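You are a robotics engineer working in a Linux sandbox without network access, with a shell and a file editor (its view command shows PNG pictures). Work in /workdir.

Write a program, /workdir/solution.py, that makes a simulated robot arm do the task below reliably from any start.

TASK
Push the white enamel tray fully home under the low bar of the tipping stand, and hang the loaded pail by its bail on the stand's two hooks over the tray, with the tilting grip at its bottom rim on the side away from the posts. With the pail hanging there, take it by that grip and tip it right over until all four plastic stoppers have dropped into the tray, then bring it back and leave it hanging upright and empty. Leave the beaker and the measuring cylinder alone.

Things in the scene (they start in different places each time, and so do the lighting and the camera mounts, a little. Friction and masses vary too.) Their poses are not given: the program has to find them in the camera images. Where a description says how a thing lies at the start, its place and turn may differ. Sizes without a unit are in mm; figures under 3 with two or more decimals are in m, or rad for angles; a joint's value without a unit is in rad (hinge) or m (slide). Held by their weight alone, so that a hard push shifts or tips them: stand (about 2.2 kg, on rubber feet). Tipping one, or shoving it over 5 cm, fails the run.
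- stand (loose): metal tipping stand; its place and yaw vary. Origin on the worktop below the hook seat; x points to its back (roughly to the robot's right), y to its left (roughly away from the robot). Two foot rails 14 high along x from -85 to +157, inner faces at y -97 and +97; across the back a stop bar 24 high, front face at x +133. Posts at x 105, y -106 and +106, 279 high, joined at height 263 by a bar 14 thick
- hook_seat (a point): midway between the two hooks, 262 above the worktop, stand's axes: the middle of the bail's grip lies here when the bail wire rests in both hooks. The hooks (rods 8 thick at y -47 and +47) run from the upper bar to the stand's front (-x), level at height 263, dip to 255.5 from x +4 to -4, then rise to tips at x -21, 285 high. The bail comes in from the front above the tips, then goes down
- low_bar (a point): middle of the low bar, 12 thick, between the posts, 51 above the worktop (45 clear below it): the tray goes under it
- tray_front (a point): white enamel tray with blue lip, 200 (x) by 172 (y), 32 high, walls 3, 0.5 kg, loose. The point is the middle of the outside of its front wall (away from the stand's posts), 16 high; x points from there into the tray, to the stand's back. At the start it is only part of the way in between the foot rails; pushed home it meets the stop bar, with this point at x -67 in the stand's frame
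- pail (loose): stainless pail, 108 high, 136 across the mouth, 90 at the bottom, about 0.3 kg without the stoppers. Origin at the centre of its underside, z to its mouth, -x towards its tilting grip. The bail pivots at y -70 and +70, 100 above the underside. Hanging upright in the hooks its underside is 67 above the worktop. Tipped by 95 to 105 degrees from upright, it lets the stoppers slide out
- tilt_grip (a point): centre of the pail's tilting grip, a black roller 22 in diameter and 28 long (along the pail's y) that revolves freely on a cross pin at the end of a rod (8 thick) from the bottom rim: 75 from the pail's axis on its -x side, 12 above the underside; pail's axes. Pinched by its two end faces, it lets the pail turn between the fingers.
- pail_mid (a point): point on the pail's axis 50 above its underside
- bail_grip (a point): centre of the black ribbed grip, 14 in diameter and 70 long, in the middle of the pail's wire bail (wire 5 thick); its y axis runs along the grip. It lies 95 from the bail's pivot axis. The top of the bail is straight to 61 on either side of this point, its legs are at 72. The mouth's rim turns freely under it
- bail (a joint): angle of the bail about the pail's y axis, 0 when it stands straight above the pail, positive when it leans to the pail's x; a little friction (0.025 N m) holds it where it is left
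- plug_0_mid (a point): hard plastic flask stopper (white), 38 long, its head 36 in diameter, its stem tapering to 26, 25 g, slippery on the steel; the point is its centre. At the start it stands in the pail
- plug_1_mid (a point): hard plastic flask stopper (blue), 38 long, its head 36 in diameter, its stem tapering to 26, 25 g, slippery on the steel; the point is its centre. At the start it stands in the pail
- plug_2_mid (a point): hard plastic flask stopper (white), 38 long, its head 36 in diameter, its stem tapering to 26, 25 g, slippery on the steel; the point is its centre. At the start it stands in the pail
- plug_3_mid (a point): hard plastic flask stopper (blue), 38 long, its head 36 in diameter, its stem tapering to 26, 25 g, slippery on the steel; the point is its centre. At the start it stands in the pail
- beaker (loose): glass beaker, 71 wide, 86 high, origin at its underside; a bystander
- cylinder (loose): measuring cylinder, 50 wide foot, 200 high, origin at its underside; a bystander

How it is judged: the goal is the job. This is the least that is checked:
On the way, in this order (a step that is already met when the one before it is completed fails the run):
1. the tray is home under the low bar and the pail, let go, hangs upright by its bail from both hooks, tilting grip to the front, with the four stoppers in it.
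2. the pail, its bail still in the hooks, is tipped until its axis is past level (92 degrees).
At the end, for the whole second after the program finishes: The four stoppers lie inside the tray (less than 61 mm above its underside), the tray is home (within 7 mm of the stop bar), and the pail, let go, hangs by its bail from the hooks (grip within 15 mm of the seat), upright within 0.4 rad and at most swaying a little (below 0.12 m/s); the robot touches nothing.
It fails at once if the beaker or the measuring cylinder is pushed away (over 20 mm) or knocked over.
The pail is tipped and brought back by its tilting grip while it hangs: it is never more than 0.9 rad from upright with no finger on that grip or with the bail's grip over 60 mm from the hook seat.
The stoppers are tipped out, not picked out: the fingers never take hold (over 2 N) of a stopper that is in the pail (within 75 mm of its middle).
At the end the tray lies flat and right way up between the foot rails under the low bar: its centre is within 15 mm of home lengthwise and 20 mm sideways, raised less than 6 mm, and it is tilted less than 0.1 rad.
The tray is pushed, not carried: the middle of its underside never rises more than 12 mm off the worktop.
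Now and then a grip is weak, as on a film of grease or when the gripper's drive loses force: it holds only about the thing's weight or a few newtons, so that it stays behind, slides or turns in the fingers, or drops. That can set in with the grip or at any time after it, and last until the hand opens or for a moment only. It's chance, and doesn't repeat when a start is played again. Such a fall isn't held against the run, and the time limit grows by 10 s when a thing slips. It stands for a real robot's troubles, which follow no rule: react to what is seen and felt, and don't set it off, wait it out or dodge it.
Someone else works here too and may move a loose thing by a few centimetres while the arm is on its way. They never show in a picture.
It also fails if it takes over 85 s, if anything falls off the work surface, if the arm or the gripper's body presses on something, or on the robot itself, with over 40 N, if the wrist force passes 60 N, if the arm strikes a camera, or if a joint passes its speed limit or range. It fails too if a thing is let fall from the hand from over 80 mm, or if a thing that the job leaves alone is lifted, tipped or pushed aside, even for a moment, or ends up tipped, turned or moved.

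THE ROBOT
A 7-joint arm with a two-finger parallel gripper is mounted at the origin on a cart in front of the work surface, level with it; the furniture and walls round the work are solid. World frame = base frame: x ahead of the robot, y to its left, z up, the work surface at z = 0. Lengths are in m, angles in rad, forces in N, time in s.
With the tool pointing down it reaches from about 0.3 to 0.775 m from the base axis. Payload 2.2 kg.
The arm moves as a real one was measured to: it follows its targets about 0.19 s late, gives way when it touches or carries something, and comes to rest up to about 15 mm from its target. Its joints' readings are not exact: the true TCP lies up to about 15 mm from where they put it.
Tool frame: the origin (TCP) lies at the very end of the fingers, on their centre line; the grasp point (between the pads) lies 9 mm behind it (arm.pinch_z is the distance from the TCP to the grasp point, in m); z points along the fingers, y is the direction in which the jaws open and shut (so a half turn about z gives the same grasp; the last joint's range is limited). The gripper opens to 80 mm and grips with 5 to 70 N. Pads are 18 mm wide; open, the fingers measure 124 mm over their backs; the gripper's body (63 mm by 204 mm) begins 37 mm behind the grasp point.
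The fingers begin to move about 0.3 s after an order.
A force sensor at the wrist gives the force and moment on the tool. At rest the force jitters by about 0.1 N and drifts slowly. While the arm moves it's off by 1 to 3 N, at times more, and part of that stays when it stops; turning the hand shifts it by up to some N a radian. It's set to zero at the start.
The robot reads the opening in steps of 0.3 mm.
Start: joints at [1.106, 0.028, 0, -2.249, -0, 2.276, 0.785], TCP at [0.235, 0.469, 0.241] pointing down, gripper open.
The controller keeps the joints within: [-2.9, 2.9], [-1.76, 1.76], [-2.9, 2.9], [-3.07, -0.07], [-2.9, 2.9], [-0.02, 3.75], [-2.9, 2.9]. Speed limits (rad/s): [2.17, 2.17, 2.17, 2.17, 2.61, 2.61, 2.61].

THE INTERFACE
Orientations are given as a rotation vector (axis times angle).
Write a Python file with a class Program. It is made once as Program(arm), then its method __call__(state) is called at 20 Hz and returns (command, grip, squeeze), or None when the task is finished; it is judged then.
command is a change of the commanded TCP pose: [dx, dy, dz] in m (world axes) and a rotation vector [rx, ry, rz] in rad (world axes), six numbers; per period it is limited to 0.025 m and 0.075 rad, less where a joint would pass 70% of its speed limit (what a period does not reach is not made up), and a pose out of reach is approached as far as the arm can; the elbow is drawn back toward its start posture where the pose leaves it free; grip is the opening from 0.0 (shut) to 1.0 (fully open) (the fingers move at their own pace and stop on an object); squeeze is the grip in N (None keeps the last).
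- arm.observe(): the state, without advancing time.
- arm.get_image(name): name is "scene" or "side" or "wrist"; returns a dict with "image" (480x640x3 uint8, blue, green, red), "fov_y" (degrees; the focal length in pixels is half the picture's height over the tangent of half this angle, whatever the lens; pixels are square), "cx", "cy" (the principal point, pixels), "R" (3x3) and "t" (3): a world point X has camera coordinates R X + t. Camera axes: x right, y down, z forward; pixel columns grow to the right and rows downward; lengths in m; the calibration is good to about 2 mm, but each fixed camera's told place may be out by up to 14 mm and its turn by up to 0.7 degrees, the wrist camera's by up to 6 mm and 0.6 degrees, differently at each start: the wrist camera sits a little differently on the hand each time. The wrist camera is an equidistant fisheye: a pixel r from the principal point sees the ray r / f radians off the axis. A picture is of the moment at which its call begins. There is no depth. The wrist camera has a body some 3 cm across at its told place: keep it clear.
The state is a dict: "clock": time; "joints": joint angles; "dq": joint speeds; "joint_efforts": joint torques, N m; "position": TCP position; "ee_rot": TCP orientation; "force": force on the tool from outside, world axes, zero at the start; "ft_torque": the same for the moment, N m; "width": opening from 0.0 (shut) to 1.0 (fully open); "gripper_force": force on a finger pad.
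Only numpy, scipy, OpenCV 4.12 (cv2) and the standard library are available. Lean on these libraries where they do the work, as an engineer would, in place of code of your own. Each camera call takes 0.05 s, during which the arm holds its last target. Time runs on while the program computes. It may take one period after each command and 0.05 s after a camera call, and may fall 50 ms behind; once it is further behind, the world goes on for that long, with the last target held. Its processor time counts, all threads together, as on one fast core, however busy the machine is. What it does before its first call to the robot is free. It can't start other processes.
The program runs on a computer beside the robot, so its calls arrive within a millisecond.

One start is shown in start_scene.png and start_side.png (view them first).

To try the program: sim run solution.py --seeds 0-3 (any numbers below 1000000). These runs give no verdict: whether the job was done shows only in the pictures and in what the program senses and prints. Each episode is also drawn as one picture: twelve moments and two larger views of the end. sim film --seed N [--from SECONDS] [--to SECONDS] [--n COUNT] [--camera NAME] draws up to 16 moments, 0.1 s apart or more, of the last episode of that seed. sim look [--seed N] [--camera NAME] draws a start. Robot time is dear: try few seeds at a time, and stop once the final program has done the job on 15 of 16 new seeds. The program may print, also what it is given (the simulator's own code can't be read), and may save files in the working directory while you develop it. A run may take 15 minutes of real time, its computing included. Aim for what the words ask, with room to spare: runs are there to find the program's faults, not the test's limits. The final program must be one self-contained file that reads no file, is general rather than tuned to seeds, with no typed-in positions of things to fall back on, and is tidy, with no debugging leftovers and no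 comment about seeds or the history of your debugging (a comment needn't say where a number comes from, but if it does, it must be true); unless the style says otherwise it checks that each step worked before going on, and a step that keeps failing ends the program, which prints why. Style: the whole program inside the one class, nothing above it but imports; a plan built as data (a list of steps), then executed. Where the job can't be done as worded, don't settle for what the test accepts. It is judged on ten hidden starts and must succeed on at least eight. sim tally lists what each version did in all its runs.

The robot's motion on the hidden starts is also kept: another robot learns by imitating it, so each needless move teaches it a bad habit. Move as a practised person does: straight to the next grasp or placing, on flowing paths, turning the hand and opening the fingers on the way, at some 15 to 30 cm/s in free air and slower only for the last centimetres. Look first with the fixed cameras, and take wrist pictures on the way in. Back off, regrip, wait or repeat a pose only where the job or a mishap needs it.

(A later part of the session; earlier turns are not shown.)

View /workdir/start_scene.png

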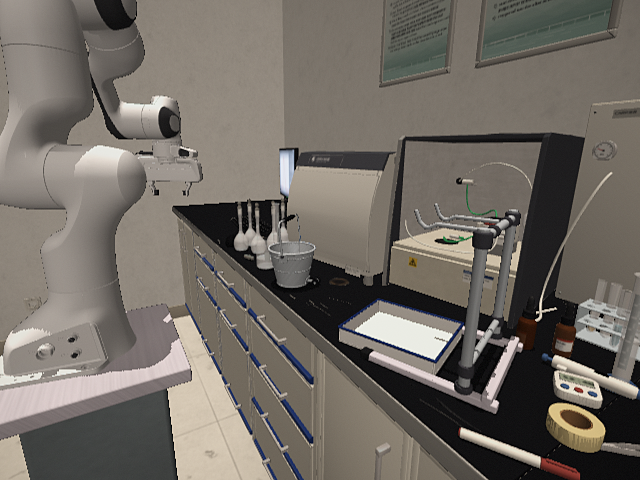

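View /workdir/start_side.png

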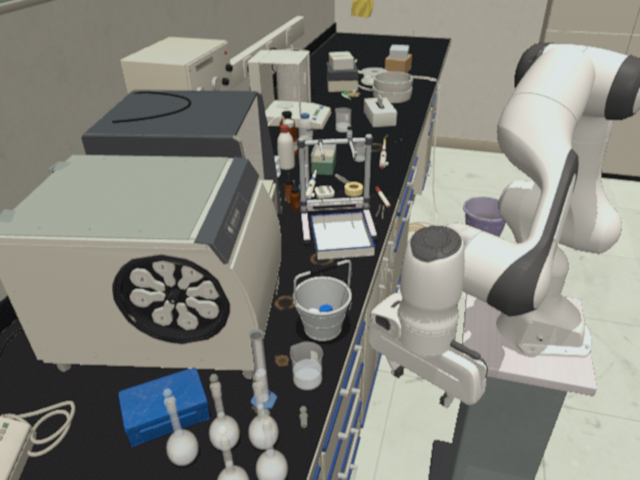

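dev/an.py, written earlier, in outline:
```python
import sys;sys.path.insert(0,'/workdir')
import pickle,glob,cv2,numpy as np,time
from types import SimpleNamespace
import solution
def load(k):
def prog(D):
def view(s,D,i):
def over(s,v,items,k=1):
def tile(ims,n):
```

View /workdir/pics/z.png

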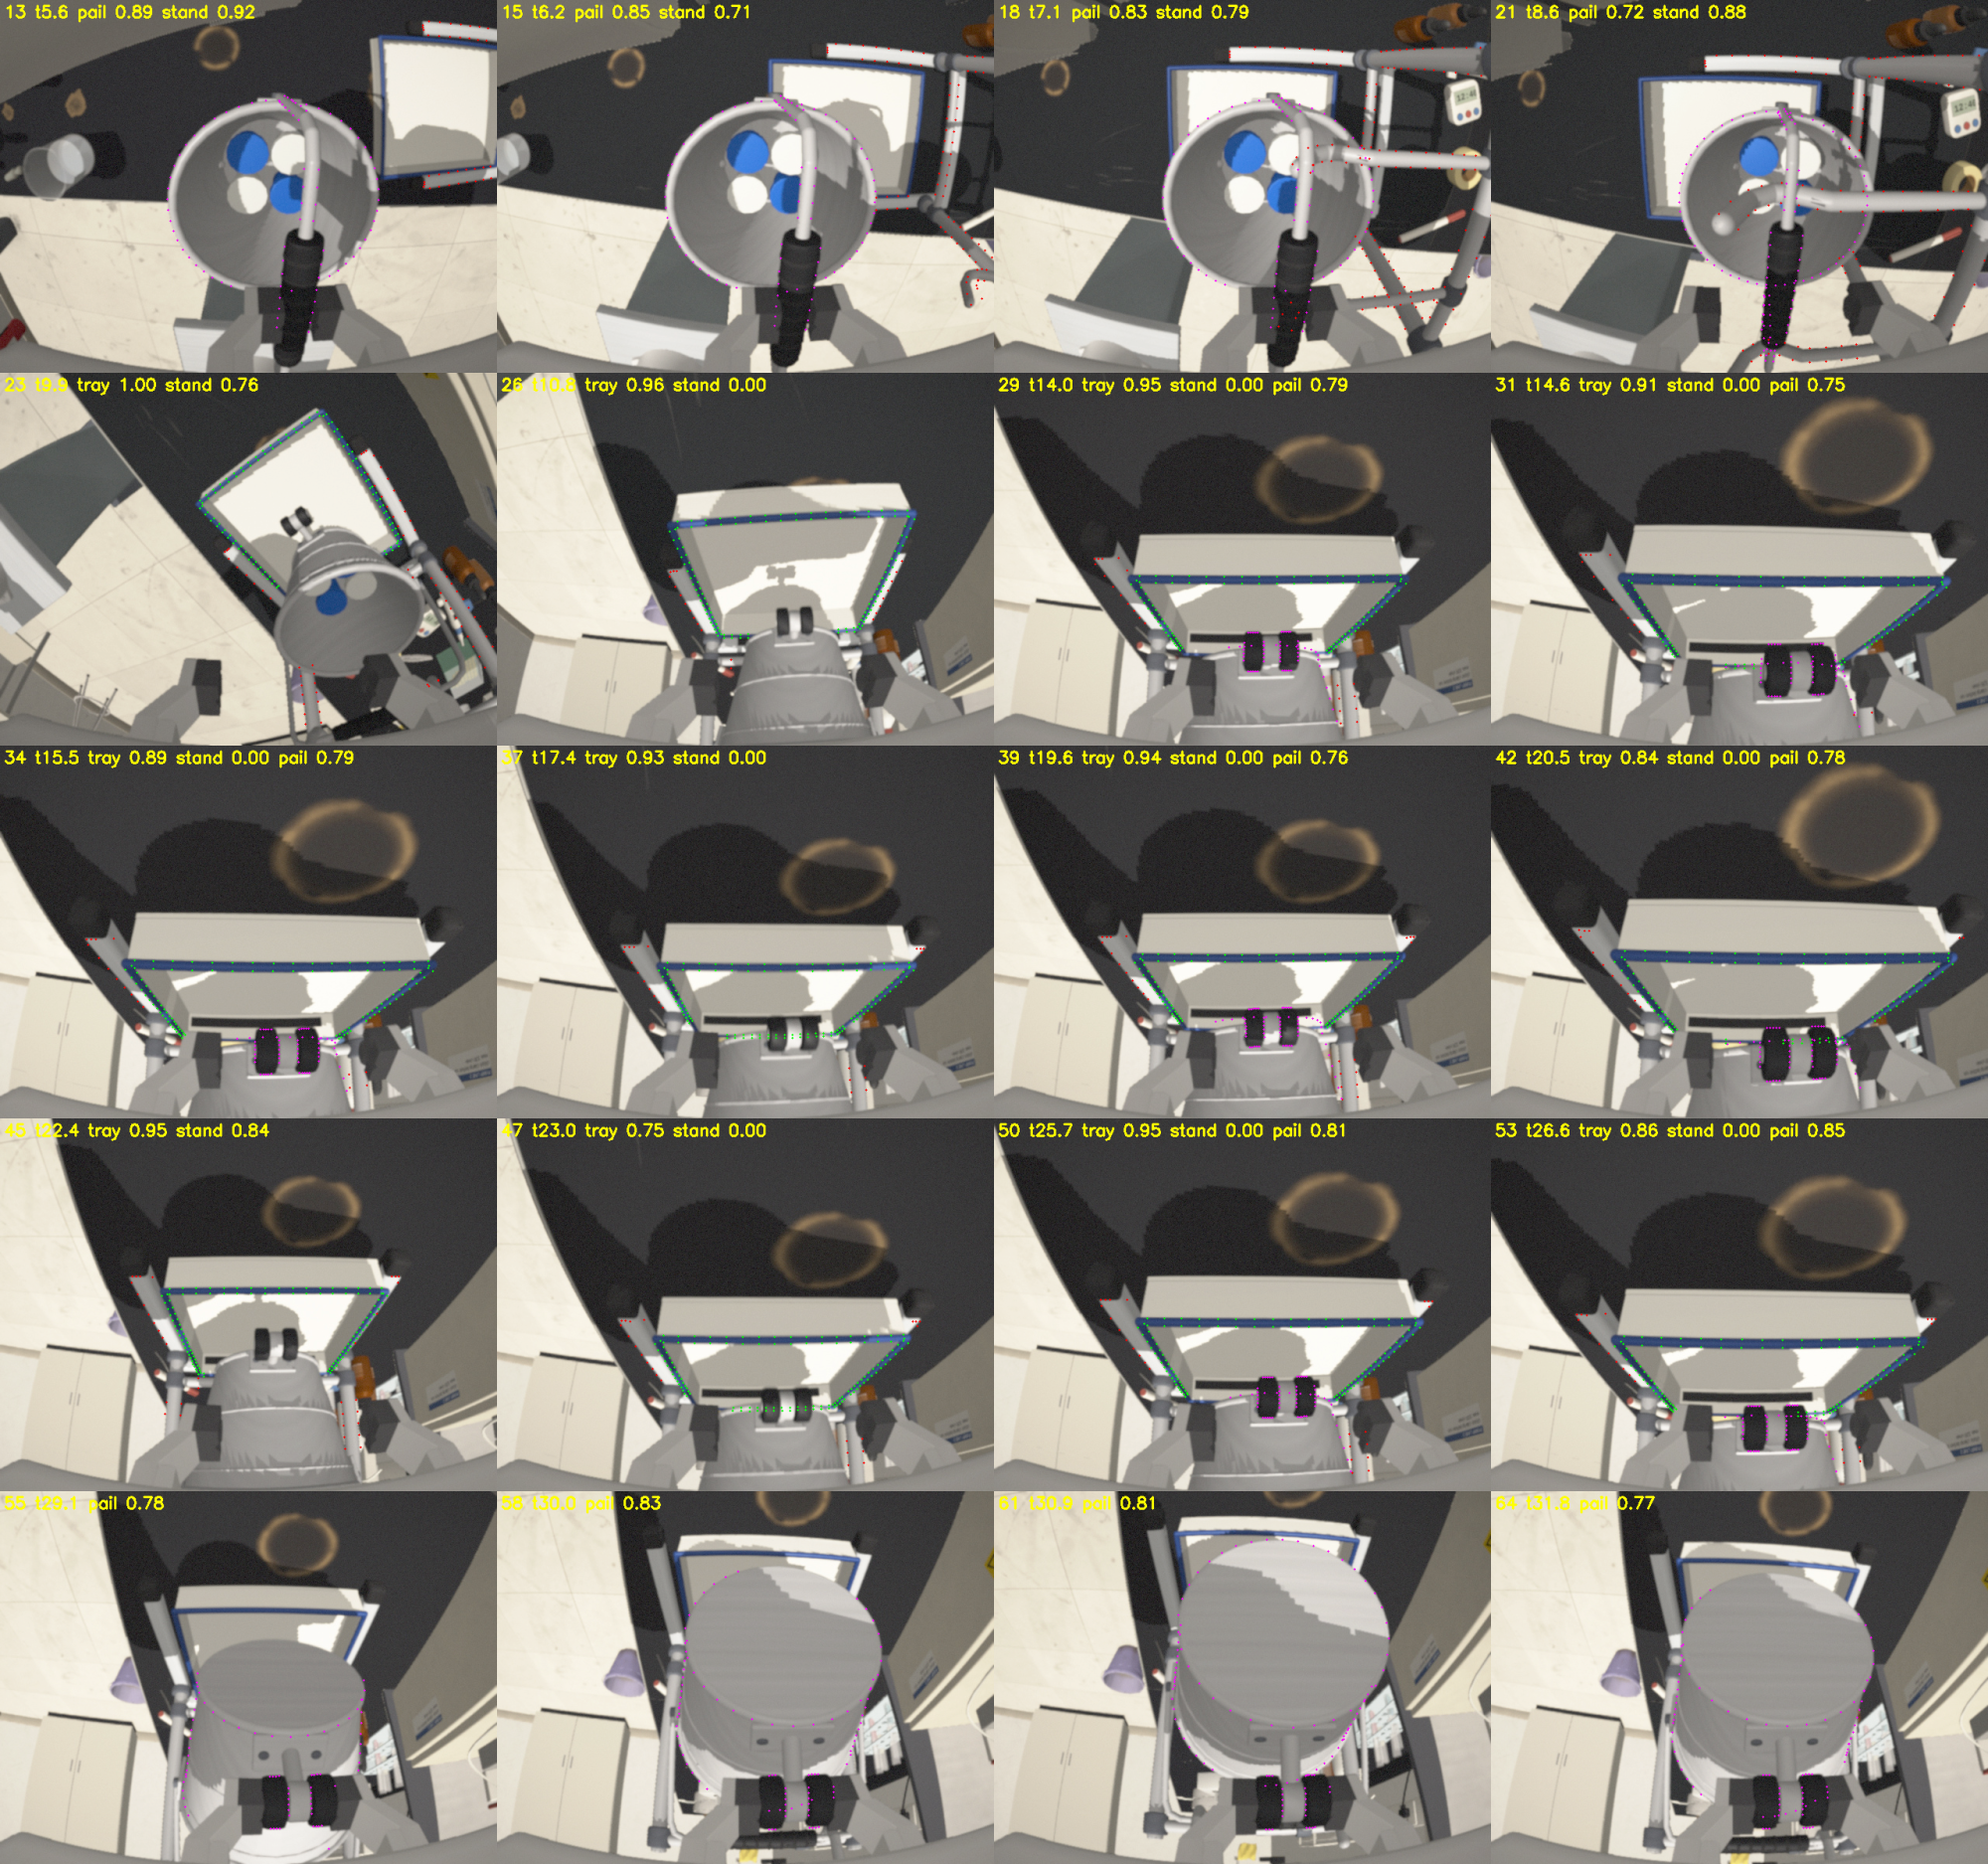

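```bash
cd /workdir; cat > dev/z.py <<'E'
from an import *
D=load('');s=prog(D)
print([ (f['shot'],f['phase']) for f in D['fits'] if f['name']=='stand' and f['share']>.7 and not np.any(f['span'])])
for ix,iy,z in((2,2,31.4),(1,1,31.4),(0,0,31.4),(0,0,32),(-.5,-.5,32),(1,1,33)):
    c=[(ix,iy-86,z),(200-ix,iy-86,z),(200-ix,86-iy,z),(ix,86-iy,z)];m=lambda e:np.vstack([s.rod(c[k-1],c[k],2,10,1) for k in range(4)]);o=[]
    seen=set()
    for f in D['fits']:
        if f['name']=='stand' and f['share']>.66 and f['shot'] not in seen and f['shot'] not in (13,28):
            seen.add(f['shot']);v=view(s,D,f['shot']);s.poses=f['poses'];s.opening=f['opening'];S=f['pose']
            g=np.r_[s.point(S,(-.14 if f['t']<12 else -.067,0,0)),S[3:]];b=s.blueness(v)
            p,sh=s.match(b,'tray',m,g,[.015,.015,.01,.05,0,0,0],[.02,.02,.02,.1,.002,.002,0]);l=s.local(S,p[:3])*1e3;o.append('%d:%.0f,%.0f,%.1f'%(f['shot'],*l))
    print(ix,iy,z,*o)
E
cd dev; python3 z.py; python3 an.py f '' 29 40
```

```text
[(14, 'hang pail'), (15, 'hang pail'), (16, 'hang pail'), (17, 'hang pail'), (18, 'hang pail'), (19, 'hang pail'), (20, 'hang pail'), (21, 'hang pail'), (22, 'push tray'), (23, 'push tray'), (24, 'push tray'), (25, 'push tray'), (45, 'push tray'), (66, 'withdraw')]
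2 2 31.4 14:-140,7,7.5 15:-140,7,8.3 16:-139,8,10.3 17:-138,8,10.2 18:-138,8,10.2 19:-137,8,9.3 20:-137,8,8.9 21:-137,8,10.4 22:-140,7,9.1 23:-140,7,8.0 24:-141,6,6.6 25:-142,5,4.8 35:-73,6,3.0 45:-72,6,2.2 65:-71,5,8.0 66:-71,5,7.9
1 1 31.4 14:-138,6,3.9 15:-138,6,4.5 16:-138,7,6.7 17:-138,7,6.7 18:-138,7,6.4 19:-137,7,5.9 20:-137,7,5.7 21:-137,7,6.9 22:-139,7,5.3 23:-139,6,4.4 24:-139,6,3.4 25:-139,5,2.5 35:-70,6,1.6 45:-69,6,0.8 65:-69,5,4.0 66:-69,5,3.8
0 0 31.4 14:-136,5,0.3 15:-137,5,0.7 16:-137,6,3.1 17:-138,6,3.1 18:-138,6,2.9 19:-138,6,2.3 20:-138,6,2.4 21:-138,6,3.4 22:-138,6,1.5 23:-137,6,0.9 24:-137,5,0.3 25:-137,5,0.1 35:-67,7,0.2 45:-66,6,-0.6 65:-66,6,-0.1 66:-66,5,-0.4
0 0 32 14:-136,5,-0.3 15:-137,5,0.1 16:-137,6,2.5 17:-138,6,2.5 18:-138,6,2.3 19:-138,6,1.7 20:-138,6,1.8 21:-138,6,2.8 22:-138,6,0.9 23:-137,6,0.3 24:-137,5,-0.3 25:-137,5,-0.5 35:-67,7,-0.4 45:-66,6,-1.2 65:-66,6,-0.7 66:-66,5,-1.0
-0.5 -0.5 32 14:-135,5,-2.1 15:-136,5,-1.8 16:-137,5,0.7 17:-137,6,0.7 18:-138,5,0.5 19:-138,5,-0.1 20:-138,5,0.2 21:-138,5,1.1 22:-137,5,-1.0 23:-136,5,-1.5 24:-136,5,-1.8 25:-136,5,-1.7 35:-66,7,-1.1 45:-65,6,-1.9 65:-65,6,-2.7 66:-65,6,-3.0
1 1 33 14:-138,6,2.3 15:-138,6,2.9 16:-138,7,5.1 17:-138,7,5.1 18:-138,7,5.0 19:-137,7,4.3 20:-137,7,4.1 21:-137,7,5.3 22:-139,7,3.7 23:-139,6,2.8 24:-139,6,1.9 25:-139,5,0.9 35:-70,6,0.0 45:-69,6,-0.8 65:-69,5,2.4 66:-69,5,2.2
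29.12  55 tip pail   pail    0.72  575.3 -256.2  176.7 |  -80.7    0.3   63.9   11.5  16ms
29.12  55 tip pail   pail  S 0.78  575.2 -256.2  174.4 |  -80.8    0.2   65.1   11.5  40ms
29.43  56 tip pail   pail    0.78  572.9 -257.7  180.4 |  -80.9    1.5   78.2   11.5  16ms
29.43  56 tip pail   pail  S 0.84  572.8 -257.1  180.4 |  -80.8    1.4   78.2   11.5  48ms
29.73  57 tip pail   pail    0.81  572.4 -258.8  179.9 |  -81.0    1.5   86.0   11.5  16ms
30.02  58 tip pail   pail    0.83  571.8 -258.7  180.7 |  -80.9    1.2   89.4   11.5  20ms
30.32  59 tip pail   pail    0.74  571.4 -259.0  180.5 |  -81.2    1.2   94.5   11.5  20ms
30.32  59 tip pail   pail  S 0.74  571.6 -259.1  180.7 |  -81.1    1.2   94.4   11.5  50ms
30.62  60 tip pail   pail    0.81  571.4 -258.8  180.7 |  -81.1    1.2   99.1   11.5  15ms
30.93  61 tip pail   pail    0.81  569.3 -259.1  179.4 |  -81.7    0.8  100.1   11.5   8ms
31.23  62 tip pail   pail    0.75  569.6 -259.3  180.1 |  -81.4    0.9   99.3   11.5  16ms
31.23  62 tip pail   pail  S 0.79  570.1 -259.3  180.6 |  -81.2    1.0   99.0   11.5  36ms
31.52  63 bring back pail    0.77  570.1 -258.6  180.9 |  -81.1    0.9   98.4   11.5  16ms
31.52  63 bring back pail  S 0.81  570.2 -258.6  181.0 |  -81.1    1.0   98.4   11.5  36ms
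31.82  64 bring back pail    0.77  568.3 -254.8  182.2 |  -80.4    0.2   87.3   11.5  12ms
31.82  64 bring back pail  S 0.73  568.7 -254.9  182.9 |  -80.2    0.3   86.8   11.5  48ms
35.33  65 withdraw   pail    0.31  574.9 -276.2  178.3 |  -80.8    0.5   -5.2    1.8  16ms
35.33  65 withdraw   pail  S 0.64  570.4 -294.3  171.7 |  -81.4   -0.1   -1.3   -1.8  52ms
35.33  65 withdraw   stand   0.60  568.5 -272.9    9.1 |  -81.2    0.5   -1.1    0.0  16ms
35.33  65 withdraw   stand S 0.75  571.5 -292.5    9.8 |  -81.5    0.1   -1.2    0.0  32ms
35.48  66 withdraw   pail    0.59  570.8 -291.3  177.5 |  -82.2   -0.6   -2.4   -5.5  20ms
35.48  66 withdraw   pail  S 0.58  570.3 -298.1  170.5 |  -81.1    0.1   -4.5   -3.2  44ms
35.48  66 withdraw   stand   0.78  571.2 -293.1    9.7 |  -81.6    0.0   -1.2    0.0  24ms
35.48  66 withdraw   stand S 0.78  571.2 -293.1    9.7 |  -81.6    0.0   -1.2    0.0  39ms
```

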